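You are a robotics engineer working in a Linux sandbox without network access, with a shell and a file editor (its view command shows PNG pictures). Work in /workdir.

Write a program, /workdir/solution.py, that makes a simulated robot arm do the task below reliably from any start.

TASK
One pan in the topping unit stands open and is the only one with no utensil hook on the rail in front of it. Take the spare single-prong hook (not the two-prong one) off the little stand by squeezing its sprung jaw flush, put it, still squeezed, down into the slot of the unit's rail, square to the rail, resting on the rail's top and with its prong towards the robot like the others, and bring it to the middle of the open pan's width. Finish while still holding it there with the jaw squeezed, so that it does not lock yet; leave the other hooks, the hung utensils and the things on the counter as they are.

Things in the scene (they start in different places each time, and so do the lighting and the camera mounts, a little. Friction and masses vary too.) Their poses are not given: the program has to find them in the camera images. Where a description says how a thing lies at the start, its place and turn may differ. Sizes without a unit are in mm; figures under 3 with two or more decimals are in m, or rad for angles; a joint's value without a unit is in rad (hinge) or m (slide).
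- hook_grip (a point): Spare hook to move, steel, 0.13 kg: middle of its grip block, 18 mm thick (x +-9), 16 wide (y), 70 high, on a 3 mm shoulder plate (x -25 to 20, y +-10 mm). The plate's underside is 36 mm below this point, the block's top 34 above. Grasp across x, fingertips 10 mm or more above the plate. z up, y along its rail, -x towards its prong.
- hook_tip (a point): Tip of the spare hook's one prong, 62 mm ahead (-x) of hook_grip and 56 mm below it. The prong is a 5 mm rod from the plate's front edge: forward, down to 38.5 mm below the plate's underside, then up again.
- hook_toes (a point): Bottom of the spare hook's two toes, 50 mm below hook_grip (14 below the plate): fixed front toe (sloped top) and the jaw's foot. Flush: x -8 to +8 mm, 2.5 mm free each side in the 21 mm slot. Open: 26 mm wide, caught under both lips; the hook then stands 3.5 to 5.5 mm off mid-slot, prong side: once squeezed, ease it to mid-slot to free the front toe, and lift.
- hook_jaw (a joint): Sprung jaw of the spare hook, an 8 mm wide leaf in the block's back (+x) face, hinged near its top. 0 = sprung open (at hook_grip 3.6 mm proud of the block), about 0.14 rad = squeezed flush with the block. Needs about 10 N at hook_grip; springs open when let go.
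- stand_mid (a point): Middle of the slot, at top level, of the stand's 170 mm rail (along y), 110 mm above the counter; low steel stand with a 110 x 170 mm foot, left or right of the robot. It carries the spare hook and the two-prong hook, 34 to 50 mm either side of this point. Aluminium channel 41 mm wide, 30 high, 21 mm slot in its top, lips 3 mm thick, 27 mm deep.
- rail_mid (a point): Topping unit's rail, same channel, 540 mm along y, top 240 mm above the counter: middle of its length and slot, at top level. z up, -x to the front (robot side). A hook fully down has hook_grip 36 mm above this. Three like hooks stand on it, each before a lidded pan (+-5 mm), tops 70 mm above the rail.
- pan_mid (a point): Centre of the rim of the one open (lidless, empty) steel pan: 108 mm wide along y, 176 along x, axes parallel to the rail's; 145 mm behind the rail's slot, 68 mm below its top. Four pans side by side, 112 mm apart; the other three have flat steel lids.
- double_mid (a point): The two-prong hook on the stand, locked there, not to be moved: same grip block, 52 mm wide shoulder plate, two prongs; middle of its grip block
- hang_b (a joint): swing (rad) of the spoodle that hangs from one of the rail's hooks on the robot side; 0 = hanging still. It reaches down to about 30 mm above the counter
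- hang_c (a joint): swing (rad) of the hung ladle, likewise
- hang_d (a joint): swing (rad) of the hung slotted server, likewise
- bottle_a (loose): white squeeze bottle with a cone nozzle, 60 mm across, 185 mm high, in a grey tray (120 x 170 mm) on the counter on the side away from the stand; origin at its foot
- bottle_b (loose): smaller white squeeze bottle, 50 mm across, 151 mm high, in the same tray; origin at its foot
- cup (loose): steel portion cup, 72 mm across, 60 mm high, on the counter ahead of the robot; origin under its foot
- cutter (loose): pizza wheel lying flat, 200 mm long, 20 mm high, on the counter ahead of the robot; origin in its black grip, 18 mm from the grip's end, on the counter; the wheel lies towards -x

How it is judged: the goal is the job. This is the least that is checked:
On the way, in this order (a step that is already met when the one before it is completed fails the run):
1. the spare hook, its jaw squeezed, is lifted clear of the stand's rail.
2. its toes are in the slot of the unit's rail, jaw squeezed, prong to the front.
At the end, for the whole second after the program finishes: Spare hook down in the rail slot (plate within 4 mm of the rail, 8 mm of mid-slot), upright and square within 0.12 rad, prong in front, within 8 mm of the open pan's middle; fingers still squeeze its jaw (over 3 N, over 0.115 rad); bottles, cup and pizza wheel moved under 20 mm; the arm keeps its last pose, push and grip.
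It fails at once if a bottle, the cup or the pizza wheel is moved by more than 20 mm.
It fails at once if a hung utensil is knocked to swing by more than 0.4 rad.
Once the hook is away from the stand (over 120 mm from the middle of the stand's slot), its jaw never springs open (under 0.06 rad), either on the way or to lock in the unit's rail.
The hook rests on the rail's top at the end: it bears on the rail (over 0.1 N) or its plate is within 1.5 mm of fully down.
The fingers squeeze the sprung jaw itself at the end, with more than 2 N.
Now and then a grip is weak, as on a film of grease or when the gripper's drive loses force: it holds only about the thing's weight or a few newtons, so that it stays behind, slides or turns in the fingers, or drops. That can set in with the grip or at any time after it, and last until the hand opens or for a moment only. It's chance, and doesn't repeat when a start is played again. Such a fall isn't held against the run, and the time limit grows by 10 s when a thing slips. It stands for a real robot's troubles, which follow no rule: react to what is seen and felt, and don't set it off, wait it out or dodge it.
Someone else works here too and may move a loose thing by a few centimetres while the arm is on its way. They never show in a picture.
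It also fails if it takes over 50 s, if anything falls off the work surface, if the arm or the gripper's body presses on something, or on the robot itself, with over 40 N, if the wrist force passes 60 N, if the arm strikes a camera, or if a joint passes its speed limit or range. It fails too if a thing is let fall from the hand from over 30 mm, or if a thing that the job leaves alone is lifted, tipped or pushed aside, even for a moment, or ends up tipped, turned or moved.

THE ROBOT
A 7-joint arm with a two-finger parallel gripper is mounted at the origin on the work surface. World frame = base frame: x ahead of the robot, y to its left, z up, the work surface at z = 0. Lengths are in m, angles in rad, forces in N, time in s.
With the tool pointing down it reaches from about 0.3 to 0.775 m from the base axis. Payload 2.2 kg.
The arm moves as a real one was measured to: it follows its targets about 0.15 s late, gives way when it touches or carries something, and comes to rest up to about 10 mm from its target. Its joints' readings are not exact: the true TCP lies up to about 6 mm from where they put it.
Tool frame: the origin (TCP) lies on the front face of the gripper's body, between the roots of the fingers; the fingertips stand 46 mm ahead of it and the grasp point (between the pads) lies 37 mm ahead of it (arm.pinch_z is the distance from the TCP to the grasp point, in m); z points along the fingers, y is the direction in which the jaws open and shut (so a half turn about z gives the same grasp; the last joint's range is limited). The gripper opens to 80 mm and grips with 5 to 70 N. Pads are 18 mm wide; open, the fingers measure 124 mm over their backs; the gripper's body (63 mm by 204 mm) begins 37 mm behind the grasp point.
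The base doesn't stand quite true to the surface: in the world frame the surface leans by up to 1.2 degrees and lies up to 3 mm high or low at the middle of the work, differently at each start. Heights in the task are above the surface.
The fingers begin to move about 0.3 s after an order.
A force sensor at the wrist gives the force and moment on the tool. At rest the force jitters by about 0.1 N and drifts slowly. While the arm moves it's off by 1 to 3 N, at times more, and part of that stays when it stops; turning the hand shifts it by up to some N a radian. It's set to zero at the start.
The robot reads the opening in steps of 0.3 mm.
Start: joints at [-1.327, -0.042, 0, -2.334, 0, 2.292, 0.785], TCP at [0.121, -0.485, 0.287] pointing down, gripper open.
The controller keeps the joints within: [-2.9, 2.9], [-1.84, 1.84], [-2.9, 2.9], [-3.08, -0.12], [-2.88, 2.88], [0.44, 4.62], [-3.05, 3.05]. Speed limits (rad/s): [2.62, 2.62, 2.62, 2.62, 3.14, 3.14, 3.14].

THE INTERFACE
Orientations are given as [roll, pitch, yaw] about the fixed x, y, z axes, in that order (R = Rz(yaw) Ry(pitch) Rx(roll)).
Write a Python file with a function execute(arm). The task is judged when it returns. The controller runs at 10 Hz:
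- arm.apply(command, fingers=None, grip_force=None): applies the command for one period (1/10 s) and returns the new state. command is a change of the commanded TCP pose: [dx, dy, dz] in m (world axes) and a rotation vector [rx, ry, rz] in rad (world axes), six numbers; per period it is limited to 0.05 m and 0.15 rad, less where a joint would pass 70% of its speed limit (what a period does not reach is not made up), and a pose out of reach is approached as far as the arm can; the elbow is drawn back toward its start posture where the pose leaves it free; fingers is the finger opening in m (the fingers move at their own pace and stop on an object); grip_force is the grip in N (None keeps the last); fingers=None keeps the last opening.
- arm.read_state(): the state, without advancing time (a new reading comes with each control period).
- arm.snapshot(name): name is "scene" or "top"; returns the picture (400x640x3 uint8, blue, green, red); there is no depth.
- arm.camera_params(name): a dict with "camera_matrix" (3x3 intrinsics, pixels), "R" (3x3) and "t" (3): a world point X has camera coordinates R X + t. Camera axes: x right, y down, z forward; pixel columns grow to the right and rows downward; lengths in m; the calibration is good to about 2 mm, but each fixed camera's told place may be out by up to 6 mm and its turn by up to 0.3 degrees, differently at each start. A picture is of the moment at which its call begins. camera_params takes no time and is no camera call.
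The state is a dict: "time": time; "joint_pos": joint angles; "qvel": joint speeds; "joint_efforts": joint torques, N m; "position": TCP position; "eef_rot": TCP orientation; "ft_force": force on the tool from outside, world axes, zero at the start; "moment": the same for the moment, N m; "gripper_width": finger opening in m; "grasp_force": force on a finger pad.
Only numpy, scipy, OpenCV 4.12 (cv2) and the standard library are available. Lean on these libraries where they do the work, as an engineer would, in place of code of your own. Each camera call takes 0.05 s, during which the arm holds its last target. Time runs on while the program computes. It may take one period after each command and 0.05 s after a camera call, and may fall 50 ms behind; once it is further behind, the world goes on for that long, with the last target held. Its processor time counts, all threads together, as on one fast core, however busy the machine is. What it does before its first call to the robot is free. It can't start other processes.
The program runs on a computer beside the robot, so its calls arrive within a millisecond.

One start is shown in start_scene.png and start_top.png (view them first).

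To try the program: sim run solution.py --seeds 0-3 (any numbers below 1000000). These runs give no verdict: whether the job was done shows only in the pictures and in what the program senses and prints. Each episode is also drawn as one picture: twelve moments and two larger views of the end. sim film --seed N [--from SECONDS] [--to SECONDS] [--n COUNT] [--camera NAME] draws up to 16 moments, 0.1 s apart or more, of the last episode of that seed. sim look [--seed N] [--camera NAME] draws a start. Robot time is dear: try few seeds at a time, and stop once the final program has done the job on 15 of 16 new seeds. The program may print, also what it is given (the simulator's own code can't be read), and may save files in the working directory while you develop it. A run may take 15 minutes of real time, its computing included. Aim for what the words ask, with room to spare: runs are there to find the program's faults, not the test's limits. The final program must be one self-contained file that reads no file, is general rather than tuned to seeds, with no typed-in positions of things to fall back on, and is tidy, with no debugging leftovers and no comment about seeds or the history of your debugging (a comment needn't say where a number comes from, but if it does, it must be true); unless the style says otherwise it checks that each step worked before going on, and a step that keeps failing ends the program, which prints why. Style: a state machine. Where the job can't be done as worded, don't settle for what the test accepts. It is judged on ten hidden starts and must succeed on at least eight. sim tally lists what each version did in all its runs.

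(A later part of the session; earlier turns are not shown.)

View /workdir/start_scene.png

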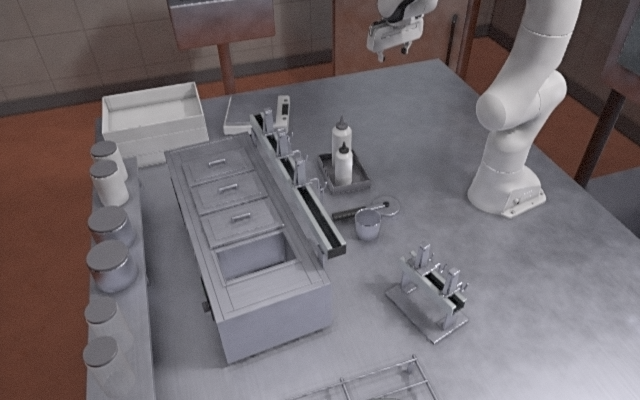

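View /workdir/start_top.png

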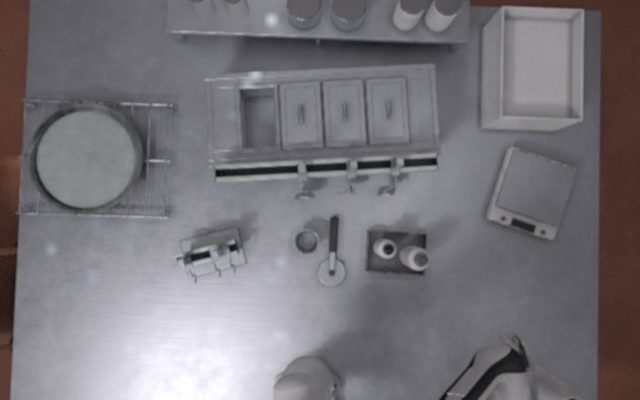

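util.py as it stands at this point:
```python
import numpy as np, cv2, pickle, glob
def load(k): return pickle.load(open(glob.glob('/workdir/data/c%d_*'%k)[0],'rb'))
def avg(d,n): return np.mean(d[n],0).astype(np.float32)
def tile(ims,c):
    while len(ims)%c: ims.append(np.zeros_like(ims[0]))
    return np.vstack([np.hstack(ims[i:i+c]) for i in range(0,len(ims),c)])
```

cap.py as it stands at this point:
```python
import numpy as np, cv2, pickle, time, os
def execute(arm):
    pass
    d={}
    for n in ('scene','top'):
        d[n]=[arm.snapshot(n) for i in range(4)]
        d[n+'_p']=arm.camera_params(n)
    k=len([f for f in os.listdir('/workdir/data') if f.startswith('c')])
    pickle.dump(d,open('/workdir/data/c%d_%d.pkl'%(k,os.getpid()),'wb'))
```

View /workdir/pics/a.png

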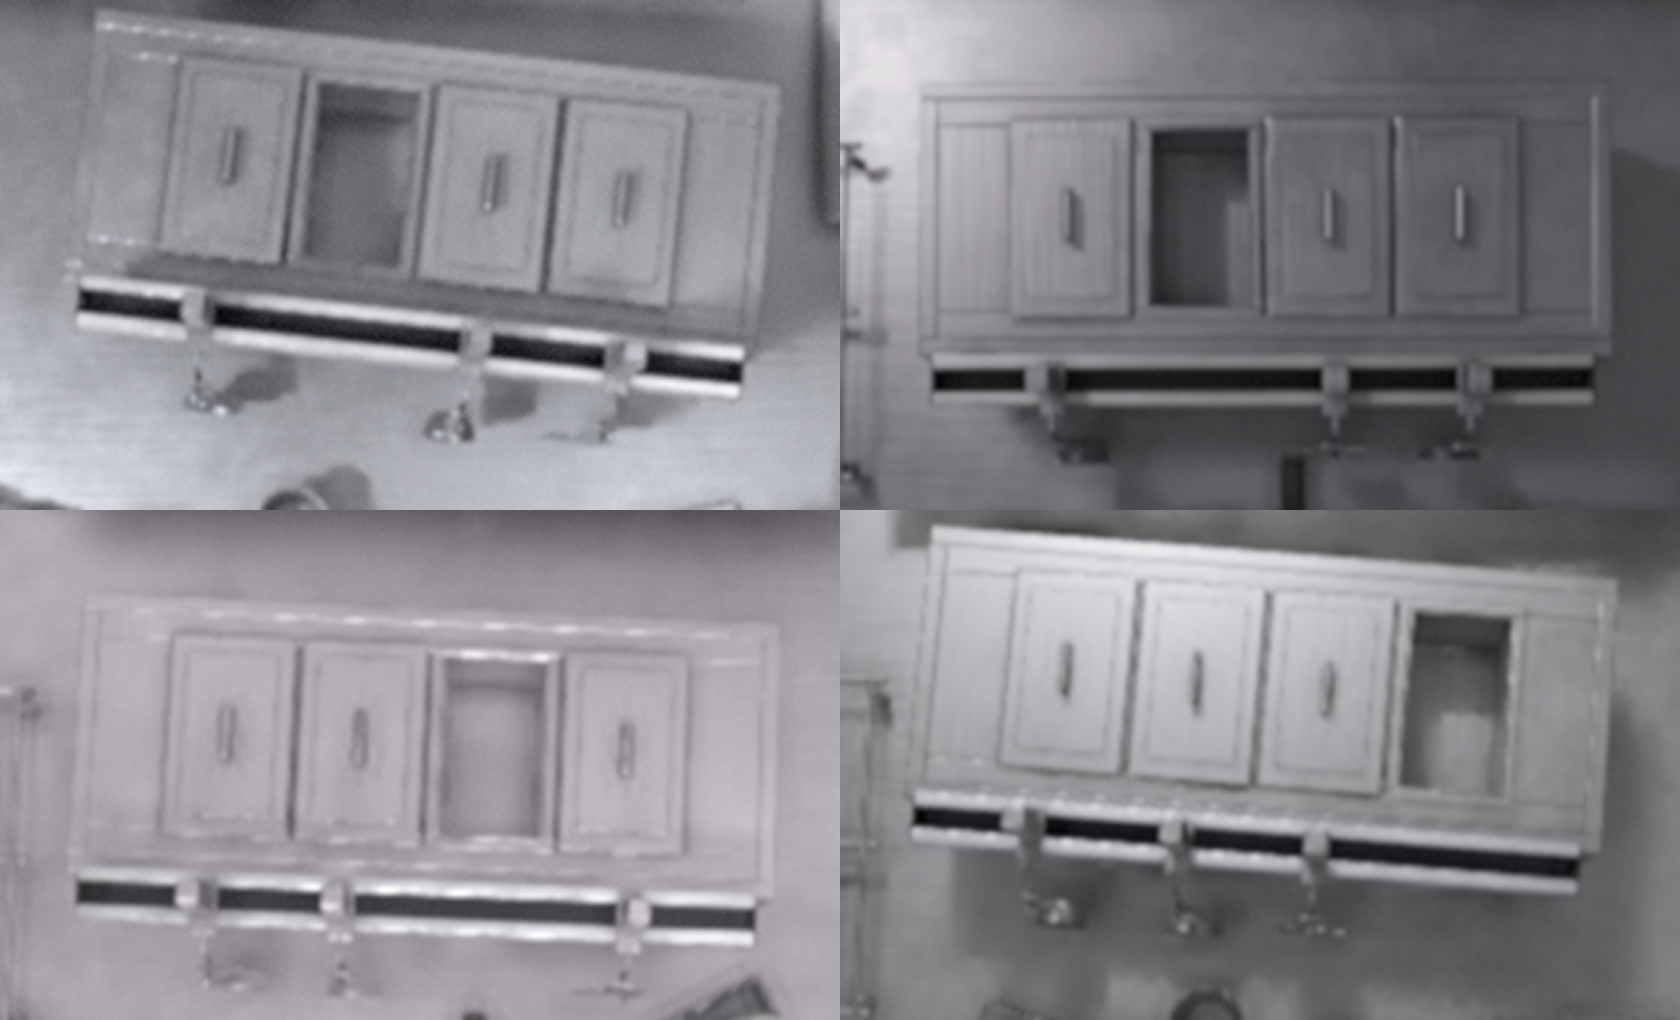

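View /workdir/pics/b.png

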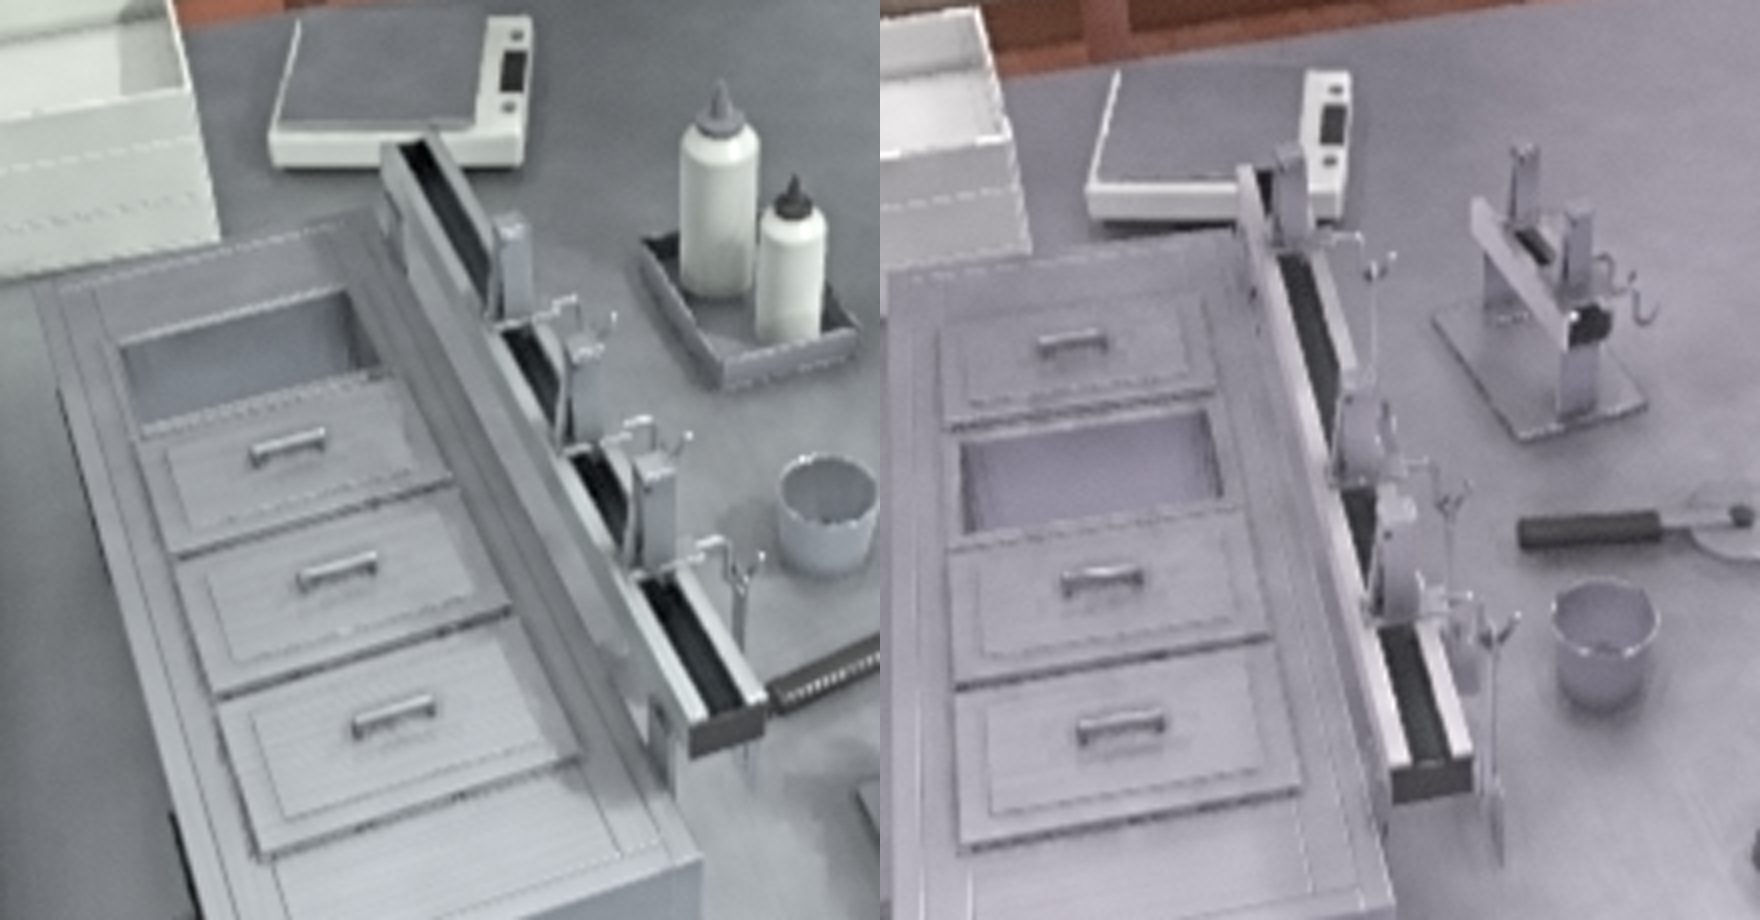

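```bash
cd /workdir; cat > vis.py <<'E'
import cv2
import numpy as np
from scipy.optimize import least_squares
from scipy.spatial.transform import Rotation

cv2.setNumThreads(1)

# ---------------------------------------------------------------- given sizes (m)
STAND_LENGTH, STAND_HEIGHT = 0.170, 0.110
RAIL_LENGTH, RAIL_HEIGHT = 0.540, 0.240
PAN_PLACES = (np.arange(4) - 1.5) * 0.112
PAN_BEHIND, PAN_BELOW = 0.145, 0.068
GRIP_ABOVE_RAIL = 0.036
LOCKED_OFFSET = -0.0045          # a locked hook stands this far off mid-slot
SINGLE, DOUBLE = 0.010, 0.026    # half widths of the shoulder plates


class Failure(Exception):
    """A step that cannot be done; the text says why."""


def frame(x, y, z, yaw, lean=(0.0, 0.0)):
    """Pose (R, p) of a thing that stands on a surface with slopes dz/dx, dz/dy."""
    tilt = Rotation.from_rotvec([lean[1], -lean[0], 0.0])
    return (tilt * Rotation.from_rotvec([0.0, 0.0, yaw])).as_matrix(), np.array([x, y, z])


def place(pose, local):
    return np.asarray(local) @ pose[0].T + pose[1]


# ---------------------------------------------------------------- pictures
class View:
    """A grey picture together with its camera."""

    def __init__(self, pictures, params):
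        self.grey = np.mean([cv2.cvtColor(p, cv2.COLOR_BGR2GRAY) for p in pictures], 0, dtype=np.float32)
        self.K, self.R, self.t = (np.array(params[k], float) for k in ("camera_matrix", "R", "t"))
        self.centre = -self.R.T @ self.t

    def project(self, points, error=np.zeros(6)):
        """Pixels of world points; error is a shift and a turn of the camera."""
        R = self.R @ cv2.Rodrigues(error[3:])[0]
        q = (points - self.centre - error[:3]) @ (self.K @ R).T
        return q[..., :2] / q[..., 2:]

    def sample(self, pose, xs, ys, z=0.0):
        """The picture on a grid (rows xs, columns ys) in a level plane of a pose."""
        grid = np.stack(np.broadcast_arrays(xs[:, None], ys[None], z), -1)
        uv = self.project(place(pose, grid)).astype(np.float32)
        return cv2.remap(self.grey, uv, None, cv2.INTER_LINEAR, borderMode=cv2.BORDER_REPLICATE)


# A model is a list of boxes (x0, x1, y0, y1, z0, z1, material) in painting order.
DARK, LIP, CAP, PLATE, BLOCK = range(5)
CORNERS = np.array([[i, 2 + j, 4 + k] for i in (0, 1) for j in (0, 1) for k in (0, 1)])
FACES = np.array([[0, 1, 3, 2], [4, 5, 7, 6], [0, 1, 5, 4], [2, 3, 7, 6], [0, 2, 6, 4], [1, 3, 7, 5]])
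SHADES = 1 + 3 * 5               # the background, and three face directions per material


def channel_boxes(length, eye, capped):
    h = length / 2
    boxes = [(-0.0175, 0.0175, -h, h, -0.030, -0.027, DARK),
             (-0.018, -0.0175, -h, h, -0.027, -0.003, DARK), (0.0175, 0.018, -h, h, -0.027, -0.003, DARK)]
    near = np.copysign(1.0, eye[0])
    caps = [(-0.0205, 0.0205, *sorted((s * h, s * (h + 0.003))), -0.030, 0.0, CAP) for s in (-1, 1)] * capped
    boxes += [c for c in caps if eye[1] * c[2] < c[2] ** 2]
    for s in (-near, near):
        if s * eye[0] > 0.0205:
            boxes.append((*sorted((s * 0.018, s * 0.0205)), -h, h, -0.030, -0.003, LIP))
        boxes.append((*sorted((s * 0.0105, s * 0.0205)), -h, h, -0.003, 0.0, LIP))
    return boxes + [c for c in caps if eye[1] * c[2] >= c[2] ** 2]


def hook_boxes(hooks, eye):
    """Hooks (x, y, half width of the plate) that stand on a channel, the farthest first."""
    boxes = []
    for x, y, half in sorted(hooks, key=lambda h: -abs(h[1] - eye[1])):
        boxes += [(x - 0.025, x + 0.020, y - half, y + half, 0.0, 0.003, PLATE),
                  (x - 0.009, x + 0.009, y - 0.008, y + 0.008, 0.003, 0.070, BLOCK)]
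    return boxes


class Matcher:
    """Fits a channel with hooks to one view by painting it and comparing.

    build(params) gives (pose, hooks). The brightness of each kind of face is
    fitted too, so the lighting does not matter.
    """
    FINE = 4

    def __init__(self, view, length, build, params):
        self.view, self.length, self.build = view, length, build
        h = length / 2 + 0.035
        bounds = np.array([-0.04, 0.035, -h, h, -0.035, 0.075])[CORNERS]
        uv = view.project(place(build(params)[0], bounds))
        self.low = np.maximum(uv.min(0).astype(int) - 3, 0)
        high = uv.max(0).astype(int) + 4
        self.seen = view.grey[self.low[1]:high[1], self.low[0]:high[0]]

    def paint(self, params):
        pose, hooks = self.build(params)
        eye = (self.view.centre - pose[1]) @ pose[0]
        boxes = np.array(channel_boxes(self.length, eye, self.length == RAIL_LENGTH) + hook_boxes(hooks, eye))
        uv = self.view.project(place(pose, boxes[:, CORNERS]))
        uv = np.round(((uv - self.low + 0.5) * self.FINE - 0.5) * 16).astype(np.int32)
        quads = np.ascontiguousarray(uv[:, FACES])
        facing = (np.repeat(eye, 2) - boxes[:, :6]) * np.tile([-1, 1], 3) > 0
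        labels = np.zeros(np.multiply(self.seen.shape, self.FINE), np.uint8)
        for b, f in zip(*np.nonzero(facing)):
            shade = 1 if boxes[b, 6] == DARK else 1 + 3 * int(boxes[b, 6]) + int(f) // 2
            cv2.fillConvexPoly(labels, quads[b, f], shade, cv2.LINE_8, 4)
        return labels

    def shrink(self, fine):
        small = cv2.resize(fine, self.seen.shape[::-1], interpolation=cv2.INTER_AREA)
        return cv2.GaussianBlur(small.astype(np.float32), (5, 5), 0.7)

    def light(self, params):
        """Chooses the pixels to compare and the brightness of each kind of face."""
        labels = self.paint(params)
        cover = np.stack([self.shrink(cv2.compare(labels, s, cv2.CMP_EQ)) for s in range(SHADES)], -1) / 255
        self.mask = cover[..., 0] < 0.8
        cover, seen = cover[self.mask], self.seen[self.mask]
        prior = np.percentile(seen, 60)
        shades = prior + np.linalg.solve(cover.T @ cover + 0.3 * np.eye(SHADES), cover.T @ (seen - prior))
        self.table = np.zeros(256, np.uint8)
        self.table[:SHADES] = np.clip(shades, 0, 255)
        self.contrast = max(prior - shades[1], 10.0)
        self.weight = (1 - cover[:, 0]) / self.contrast

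    def residual(self, params):
        picture = self.shrink(cv2.LUT(self.paint(params), self.table))
        return (picture - self.seen)[self.mask] * self.weight

    def fit(self, params, steps, rounds=5):
        """Robust Gauss-Newton; steps are about half a pixel each, 0 holds a parameter."""
        params, steps = np.array(params, float), np.diag(steps)[np.nonzero(steps)]
        for _ in range(rounds):
            self.light(params)
            r = self.residual(params)
            J = np.stack([self.residual(params + s) - self.residual(params - s) for s in steps], 1) / 2
            w = 1 / (1 + (r / 0.25) ** 2)
            move = -np.linalg.solve((J.T * w) @ J + 0.01 * np.eye(len(steps)), (J.T * w) @ r)
            params += np.clip(1.3 * move, -3, 3) @ steps
            if np.abs(move).max() < 0.15:
                break
        return params

    def score(self, params):
        """Correlation between where the slot should show and where the picture is dark."""
        if not hasattr(self, "darkness"):
            level = cv2.medianBlur(self.seen.astype(np.uint8), 21).astype(np.float32)
            self.darkness = np.clip((0.75 - self.seen / np.maximum(level, 1)) / 0.4, 0, 1)
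        slot = self.shrink(cv2.compare(self.paint(params), 1, cv2.CMP_EQ))
        return float((slot * self.darkness).sum() / (np.linalg.norm(slot) * np.linalg.norm(self.darkness) + 1e-6))


def find_slots(top, height, length, yaws, count, keep_off=None):
    """The best places (x, y, yaw) for a dark slot between two bright lips at this height."""
    cell = 0.0025
    xs, ys = np.arange(0.15, 0.85, cell), np.arange(-0.6, 0.6, cell)
    found = []
    for yaw in yaws:
        pose = frame(0.0, 0.0, height, 0.0)
        mid = np.array([xs.mean(), 0.0, 0.0])
        pose = frame(*(place(pose, mid)), yaw)
        image = np.log(top.sample(pose, xs - mid[0], ys) + 5)
        floor = cv2.dilate(image, np.ones((5, 1), np.uint8))
        ridge = np.minimum(np.roll(image, 6, 0), np.roll(image, -6, 0)) - floor
        ridge = cv2.blur(np.maximum(ridge, 0), (int(length / cell), 3))
        peaks = np.argwhere((ridge == cv2.dilate(ridge, np.ones((15, 61), np.uint8))) & (ridge > 0.05))
        found += [(ridge[i, j], *place(pose, [xs[i] - mid[0], ys[j], 0])[:2], yaw) for i, j in peaks]
    best = []
    for _, x, y, yaw in sorted(found, reverse=True):
        if all(np.hypot(x - b[0], y - b[1]) > 0.08 for b in best) and not (keep_off and keep_off(x, y)):
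            best.append((x, y, yaw))
    return best[:count]


def shifted(params, along):
    """The same model, moved along its channel."""
    moved = np.array(params, float)
    moved[:2] += along * np.array([-np.sin(params[3]), np.cos(params[3])])
    return moved


# Parameters of both models: x, y, z, yaw, lean along x, lean along y, then the hooks' places.
def rail_model(p):
    return frame(*p[:4], p[4:6]), [(LOCKED_OFFSET, y, SINGLE) for y in p[6:]]


def stand_model(p):
    return frame(*p[:4], p[4:6]), [(LOCKED_OFFSET, p[6], SINGLE), (LOCKED_OFFSET, p[7], DOUBLE)]


def find_rail(top):
    slots = find_slots(top, RAIL_HEIGHT, RAIL_LENGTH, np.arange(-0.3, 0.301, 0.02), 1)
    if not slots:
        raise Failure("the unit's rail is not in the top picture")
    x, y, yaw = slots[0]
    guesses = [shifted([x, y, RAIL_HEIGHT, yaw, 0, 0, *np.delete(PAN_PLACES, k)], along)
               for k in range(4) for along in np.arange(-0.024, 0.025, 0.008)]
    matcher = Matcher(top, RAIL_LENGTH, rail_model, guesses[3])
    params = matcher.fit(max(guesses, key=matcher.score), [1e-3, 1e-3, 0, 4e-3, 0, 0, 1e-3, 1e-3, 1e-3], 8)
    return params, matcher.score(params)


def find_stand(top, rail):
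    rail_pose = rail_model(rail)[0]
    results = []
    for x, y, yaw in find_slots(top, STAND_HEIGHT, STAND_LENGTH, np.arange(-0.6, 0.61, 0.05), 3,
                                lambda x, y: ([x, y, 0] - rail_pose[1]) @ rail_pose[0][:, 0] > -0.06):
        guesses = [shifted([x, y, STAND_HEIGHT, yaw, 0, 0, side * a, -side * b], along)
                   for side in (-1, 1) for a in (0.037, 0.047) for b in (0.037, 0.047)
                   for along in np.arange(-0.054, 0.055, 0.006)]
        matcher = Matcher(top, STAND_LENGTH, stand_model, guesses[9])
        for half in np.split(np.array(guesses), 2):
            params = matcher.fit(max(half, key=matcher.score), [1e-3, 1e-3, 0, 0.015, 0, 0, 1e-3, 1e-3], 8)
            results.append((matcher.score(params), params))
    return sorted(results, key=lambda r: -r[0])
E
cat > t1.py <<'E'
from util import *
from vis import *
import time,sys
np.set_printoptions(precision=4,suppress=True,linewidth=150)
ims=[]
def show(m,p,z):
    m.light(p); a=m.shrink(cv2.LUT(m.paint(p),m.table)); r=np.full(a.shape,128,np.float32); r[m.mask]+=m.residual(p)*200
    s=200/np.percentile(m.seen,98)
    o=np.hstack([m.seen*s,a*s,r]); o=cv2.resize(o,None,fx=z,fy=z,interpolation=cv2.INTER_CUBIC).clip(0,255).astype(np.uint8)
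    c=np.zeros((230,900),np.uint8); o=o[:230,:900]; c[:o.shape[0],:o.shape[1]]=o; return c
for k in range(8):
    d=load(k); top=View(d['top'],d['top_p']); sc=View(d['scene'],d['scene_p'])
    t=time.time(); rail,s=find_rail(top); t1=time.time(); res=find_stand(top,rail); t2=time.time()
    print(k,rail,round(s,3),round(t1-t,2),round(t2-t1,2))
    print('  ',res[0][1],[round(r[0],3) for r in res])
    st=res[0][1]
    ims.append(show(Matcher(top,STAND_LENGTH,stand_model,st),st,2.5))
    m=Matcher(sc,STAND_LENGTH,stand_model,st); s2=m.fit(st,[1e-3,2e-3,0,0.01,0,0,2e-3,2e-3],15); print('  sc stand',s2-st,m.score(s2))
    ims.append(show(m,s2,2))
    m=Matcher(sc,RAIL_LENGTH,rail_model,rail); r2=m.fit(rail,[1e-3,2e-3,0,0.004,0,3e-3,2e-3,2e-3,2e-3],15); print('  sc rail',r2-rail,m.score(r2))
cv2.imwrite('pics/a.png',tile(ims,2))
E
python3 t1.py
```

View /workdir/pics/a.png

```text
0 [ 0.6005 -0.0758  0.24   -0.1001  0.      0.     -0.1704 -0.0523  0.1697] 0.883 0.48 0.76
   [ 0.4017 -0.3307  0.11    0.2334  0.      0.     -0.0455  0.0445] [0.888, 0.853, 0.847, 0.737, 0.199, 0.196]
  sc stand [-0.0001 -0.0034  0.      0.0099  0.      0.      0.0043  0.0015] 0.8907884359359741
  sc rail [-0.0029 -0.007   0.      0.0072  0.     -0.0087  0.0089  0.004  -0.0032] 0.792181134223938
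1 [ 0.5964  0.0388  0.24    0.0927  0.      0.     -0.0585  0.0601  0.1629] 0.88 0.45 0.76
   [ 0.4477 -0.629   0.11   -0.2398  0.      0.      0.0244 -0.0461] [0.835, 0.835, 0.82, 0.632, 0.251, 0.238]
  sc stand [-0.0008 -0.023   0.      0.0354  0.      0.      0.0197  0.0409] 0.007548847235739231
  sc rail [-0.      0.0012  0.     -0.011   0.      0.032  -0.0061  0.0022  0.0072] 0.36249080300331116
2 [ 0.5699 -0.054   0.24   -0.084   0.      0.     -0.1633  0.0595  0.1718] 0.915 0.5 0.81
   [ 0.3928 -0.3032  0.11    0.0563  0.      0.     -0.0436  0.0376] [0.892, 0.795, 0.775, 0.737, 0.449, 0.287]
  sc stand [-0.0021  0.0088  0.      0.0066  0.      0.      0.0063  0.001 ] 0.8864741921424866
  sc rail [-0.0057 -0.0045  0.      0.015   0.     -0.034   0.0214  0.0054 -0.0018] 0.8149334192276001
3 [ 0.5421  0.0047  0.24    0.0187  0.      0.     -0.1684 -0.0583  0.1726] 0.894 0.48 0.79
   [ 0.3533  0.3014  0.11    0.1443  0.      0.     -0.0439  0.0461] [0.881, 0.878, 0.691, 0.653, 0.181, 0.162]
  sc stand [0.0035 0.0058 0.     0.0014 0.     0.     0.002  0.0026] 0.8383287191390991
  sc rail [ 0.0029  0.0058  0.      0.0027  0.     -0.0011  0.0024  0.0012 -0.0016] 0.6900242567062378
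4 [ 0.6186  0.0147  0.24   -0.087   0.      0.     -0.1705  0.0613  0.1693] 0.859 0.43 0.77
   [ 0.3837 -0.2728  0.11    0.1046  0.      0.     -0.0436  0.0489] [0.883, 0.797, 0.796, 0.62, 0.066, 0.058]
  sc stand [-0.0053 -0.0172  0.      0.0126  0.      0.      0.0016  0.0016] 0.8896790742874146
  sc rail [-0.0017 -0.0042  0.      0.0045  0.     -0.0084 -0.005  -0.0038 -0.0021] 0.7273576855659485
5 [ 0.6217 -0.0105  0.24   -0.0481  0.      0.     -0.1648 -0.0617  0.0495] 0.906 0.55 0.86
   [ 0.3846 -0.287   0.11   -0.1064  0.      0.     -0.0387  0.0341] [0.879, 0.843, 0.793, 0.686, 0.524, 0.487]
  sc stand [ 0.006  -0.0122  0.      0.0191  0.      0.      0.0159  0.0122] 0.812969446182251
  sc rail [ 0.0043 -0.0082  0.      0.0178  0.     -0.0135  0.0129  0.0096  0.0038] 0.7874013185501099
6 [ 0.5643  0.0316  0.24   -0.0225  0.      0.     -0.1699  0.0602  0.1686] 0.868 0.49 0.84
   [ 0.3533  0.304   0.11   -0.1311  0.      0.     -0.0349  0.0383] [0.889, 0.866, 0.815, 0.792, 0.64, 0.465]
  sc stand [ 0.0013 -0.0045  0.      0.0061  0.      0.     -0.0014 -0.0005] 0.8789331316947937
  sc rail [ 0.0052 -0.0005  0.      0.002   0.      0.0083 -0.0043 -0.0027 -0.002 ] 0.7517792582511902
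7 [ 0.6002  0.0429  0.24   -0.055   0.      0.     -0.0601  0.0504  0.1716] 0.884 0.57 0.72
   [ 0.3963  0.2338  0.11   -0.2988  0.      0.     -0.0372  0.0425] [0.84, 0.621, 0.614, 0.578, 0.156, 0.109]
  sc stand [-0.0062  0.0007  0.      0.0063  0.      0.      0.0015  0.    ] 0.8239358067512512
  sc rail [-0.0051 -0.0012  0.     -0.0002  0.      0.0082  0.0029  0.002   0.0007] 0.7223425507545471
```

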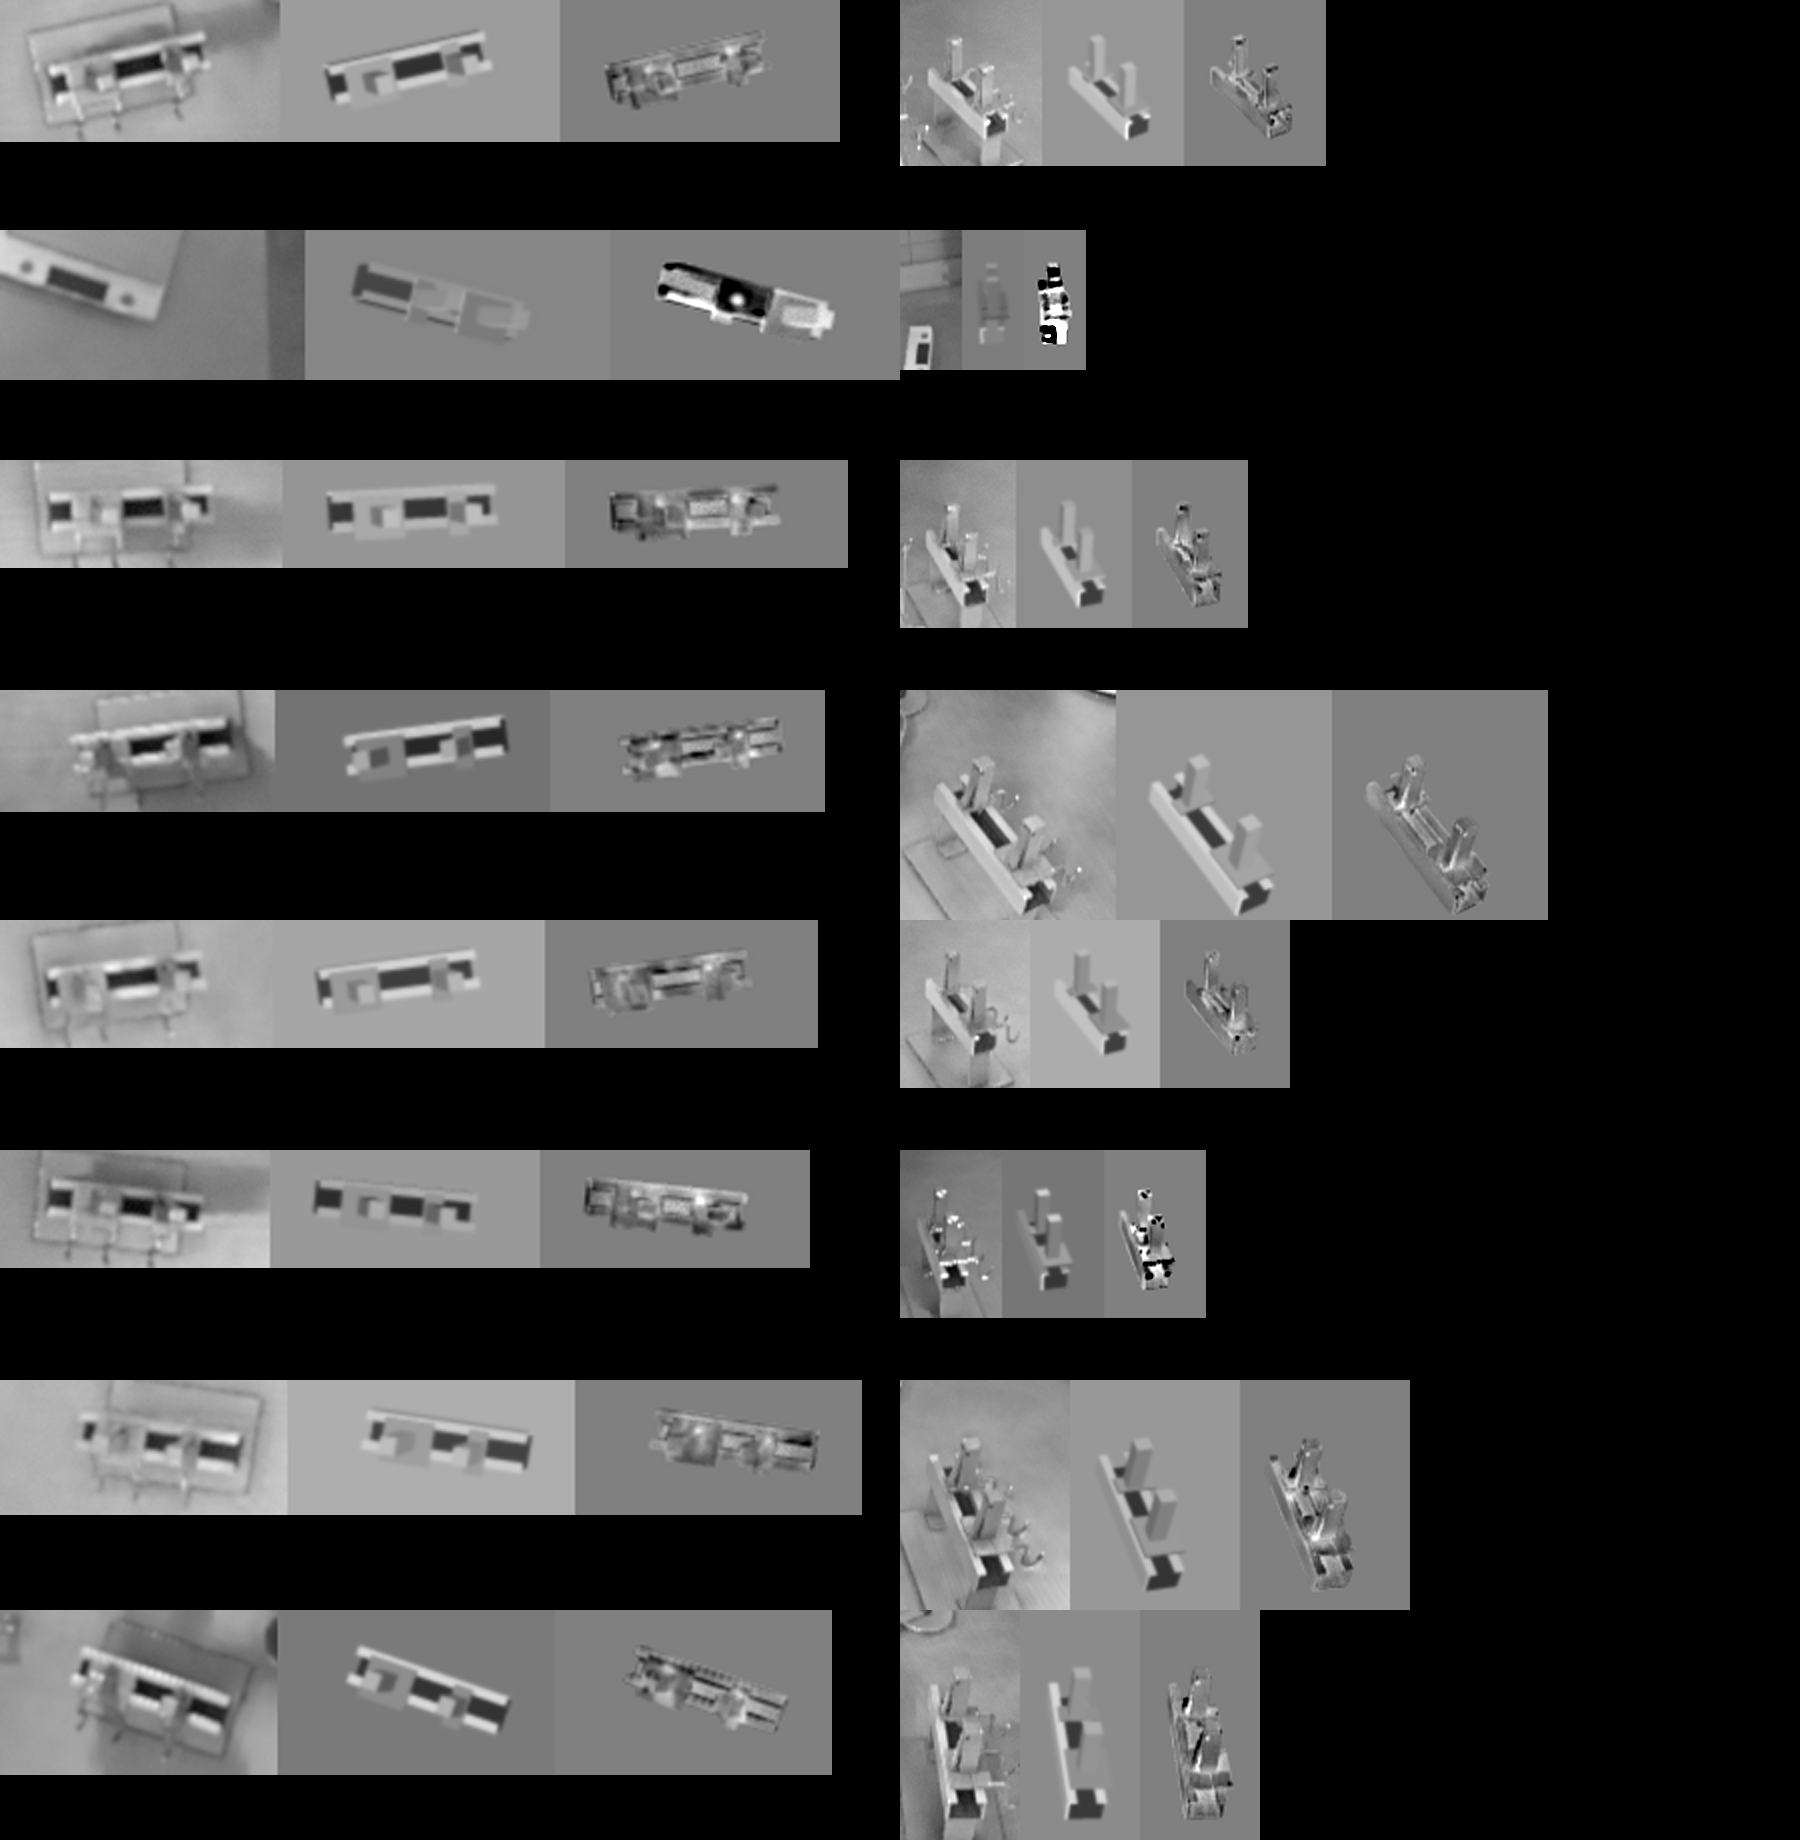

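```bash
cd /workdir; sed -i "s/range(4)/range(2)/" cap.py; for s in $(seq 8 27); do sim run cap.py --seeds $s >/dev/null; done; ls data | wc -l
python3 - <<'E'
s=open('vis.py').read()
s=s[:s.index('def find_stand')]
s=s.replace('''    def project(self, points, error=np.zeros(6)):
        """Pixels of world points; error is a shift and a turn of the camera."""
        R = self.R @ cv2.Rodrigues(error[3:])[0]
        q = (points - self.centre - error[:3]) @ (self.K @ R).T
''','''    def project(self, points):
        q = (points - self.centre) @ (self.K @ self.R).T
''')
s=s.replace('''        pose = frame(0.0, 0.0, height, 0.0)
        mid = np.array([xs.mean(), 0.0, 0.0])
        pose = frame(*(place(pose, mid)), yaw)
        image = np.log(top.sample(pose, xs - mid[0], ys) + 5)''','''        pose = frame(0.5, 0.0, height, yaw)
        image = np.log(top.sample(pose, xs, ys) + 5)''').replace("np.arange(0.15, 0.85, cell)","np.arange(-0.35, 0.35, cell)").replace("xs[i] - mid[0]","xs[i]")
a=s.index('    def score(self'); b=s.index('def find_slots')
s=s[:a]+'''    def slot(self, params):
        return self.shrink(cv2.compare(self.paint(params), 1, cv2.CMP_EQ))

    def score(self, params):
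        """Correlation between where the slot should show and where the picture is dark."""
        slot = self.slot(params)
        return float((slot * self.dark).sum() / (np.linalg.norm(slot) * np.linalg.norm(self.dark) + 1e-6))

    def align(self, params, reach=8):
        """Moves the model level, by up to reach pixels, to where it best covers the dark."""
        padded = cv2.copyMakeBorder(self.dark, *[reach] * 4, cv2.BORDER_CONSTANT)
        shift = np.subtract(cv2.minMaxLoc(cv2.matchTemplate(padded, self.slot(params), cv2.TM_CCORR))[3], reach)
        uv = self.view.project(params[:3] + 0.001 * np.array([[0, 0, 0], [1, 0, 0], [0, 1, 0]]))
        moved = np.array(params, float)
        moved[:2] += 0.001 * np.linalg.solve((uv[1:] - uv[0]).T, shift)
        return moved

    def misfit(self, params):
        """Mean robust difference between model and picture, in units of the slot's contrast."""
        self.light(params)
        return float(np.mean(np.minimum(np.abs(self.residual(params)), 0.5)))


'''+s[b:]
s=s.replace('''        self.seen = view.grey[self.low[1]:high[1], self.low[0]:high[0]]
''','''        window = np.s_[self.low[1]:high[1], self.low[0]:high[0]]
        self.seen, self.dark = view.grey[window], view.dark[window]
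''').replace('''        self.centre = -self.R.T @ self.t
''','''        self.centre = -self.R.T @ self.t
        level = cv2.medianBlur(self.grey.astype(np.uint8), 25)
        self.dark = np.clip((0.75 - self.grey / np.maximum(level, 1)) / 0.4, 0, 1).astype(np.float32)
''')
s+='''def find_stand(top, scene, rail):
    rail_pose = rail_model(rail)[0]
    results = []
    for x, y, yaw in find_slots(top, STAND_HEIGHT, STAND_LENGTH, np.arange(-0.6, 0.61, 0.05), 3,
                                lambda x, y: ([x, y, 0] - rail_pose[1]) @ rail_pose[0][:, 0] > -0.06):
        above = Matcher(top, STAND_LENGTH, stand_model, np.array([x, y, STAND_HEIGHT, yaw, 0, 0, 0, 0]))
        for side in (-1, 1):
            guesses = [shifted([x, y, STAND_HEIGHT, yaw, 0, 0, side * a, -side * b], along)
                       for a in (0.038, 0.046) for b in (0.038, 0.046)
                       for along in np.arange(-0.054, 0.055, 0.006)]
            params = max(guesses, key=above.score)
            near = Matcher(top, STAND_LENGTH, stand_model, params)
            params = near.fit(params, [1e-3, 1e-3, 0, 0.015, 0, 0, 1e-3, 1e-3], 8)
            aside = Matcher(scene, STAND_LENGTH, stand_model, params)
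            second = aside.fit(aside.align(params), [1e-3, 2e-3, 0, 0.015, 0, 0, 0, 0], 3)
            results.append((near.score(params)+ aside.score(second), params,second,near.score(params),aside.score(second),near.misfit(params),aside.misfit(second)))
    return sorted(results, key=lambda r: -r[0])


def find_pan(top, rail):
    """The open pan's middle along the rail, and how much darker than the lids it is."""
    pose = rail_model(rail)[0]
    cell = 0.0005
    ys = np.arange(-0.25, 0.25, cell)
    profile = np.log(top.sample(pose, PAN_BEHIND + np.arange(-0.07, 0.07, 0.002), ys, -PAN_BELOW) + 5).mean(0)
    return ys,profile
'''
open('vis.py','w').write(s)
E
cat > t1.py <<'E'
from util import *
from vis import *
import time,sys
np.set_printoptions(precision=4,suppress=True,linewidth=150)
pl=np.full((28*60,1000,3),255,np.uint8)
out={}
for k in range(28):
    d=load(k); top=View(d['top'],d['top_p']); sc=View(d['scene'],d['scene_p'])
    t=time.time(); rail,s=find_rail(top); t1=time.time(); res=find_stand(top,sc,rail); t2=time.time()
    print(k,rail,round(s,3),round(t1-t,2),round(t2-t1,2))
    for r in res[:3]: print('      ',r[1][[0,1,3,6,7]],(r[2]-r[1])[[0,1,3]],np.array(r[3:]).round(3))
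    ys,p=find_pan(top,rail)
    free=max(PAN_PLACES,key=lambda y:np.abs(rail[6:]-y).min())
    for o in (-.054,0,.054): x=int((free+o+.25)*2000); cv2.line(pl,(x,k*60),(x,k*60+55),(0,0,255))
    cv2.polylines(pl,[np.stack([np.arange(len(p)),k*60+15-(p-np.median(p))*70],1).astype(np.int32)],False,(0,0,0))
    out[k]=(rail,res[0][1])
cv2.imwrite('pics/a.png',pl); pickle.dump(out,open('fits.pkl','wb'))
E
python3 t1.py
```

View /workdir/pics/a.png

```text
28
0 [ 0.6005 -0.0755  0.24   -0.1001  0.      0.     -0.1708 -0.0527  0.1694] 0.885 0.47 0.85
       [ 0.4017 -0.3306  0.2333 -0.0456  0.0445] [-0.0005 -0.0023  0.0021] [0.891 0.874 0.102 0.106]
       [ 0.4015 -0.3305  0.2312  0.0424 -0.0624] [-0.0008 -0.0029 -0.0014] [0.742 0.802 0.216 0.154]
       [ 0.4483 -0.6362 -0.2485  0.0206 -0.0514] [ 0.0182  0.052  -0.0383] [0.852 0.587 0.281 0.454]
1 [ 0.5964  0.0388  0.24    0.0928  0.      0.     -0.0586  0.0599  0.1628] 0.881 0.46 0.88
       [ 0.3931  0.2903  0.0158 -0.0448  0.0465] [ 0.0093 -0.0037  0.0103] [0.826 0.85  0.162 0.12 ]
       [ 0.4477 -0.629  -0.2391  0.0245 -0.0463] [ 0.0276  0.0516 -0.0354] [0.857 0.647 0.262 0.467]
       [ 0.4643 -0.5613 -0.2611 -0.0466  0.0613] [ 0.0049 -0.0362 -0.0004] [0.784 0.667 0.257 0.456]
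Traceback (most recent call last):
  File "/workdir/t1.py", line 9, in <module>
    t=time.time(); rail,s=find_rail(top); t1=time.time(); res=find_stand(top,sc,rail); t2=time.time()
                                                              ~~~~~~~~~~^^^^^^^^^^^^^
  File "/workdir/vis.py", line 236, in find_stand
    second = aside.fit(aside.align(params), [1e-3, 2e-3, 0, 0.015, 0, 0, 0, 0], 3)
  File "/workdir/vis.py", line 141, in fit
    self.light(params)
    ~~~~~~~~~~^^^^^^^^
  File "/workdir/vis.py", line 126, in light
    prior = np.percentile(seen, 60)
IndexError: index -1 is out of bounds for axis 0 with size 0
```

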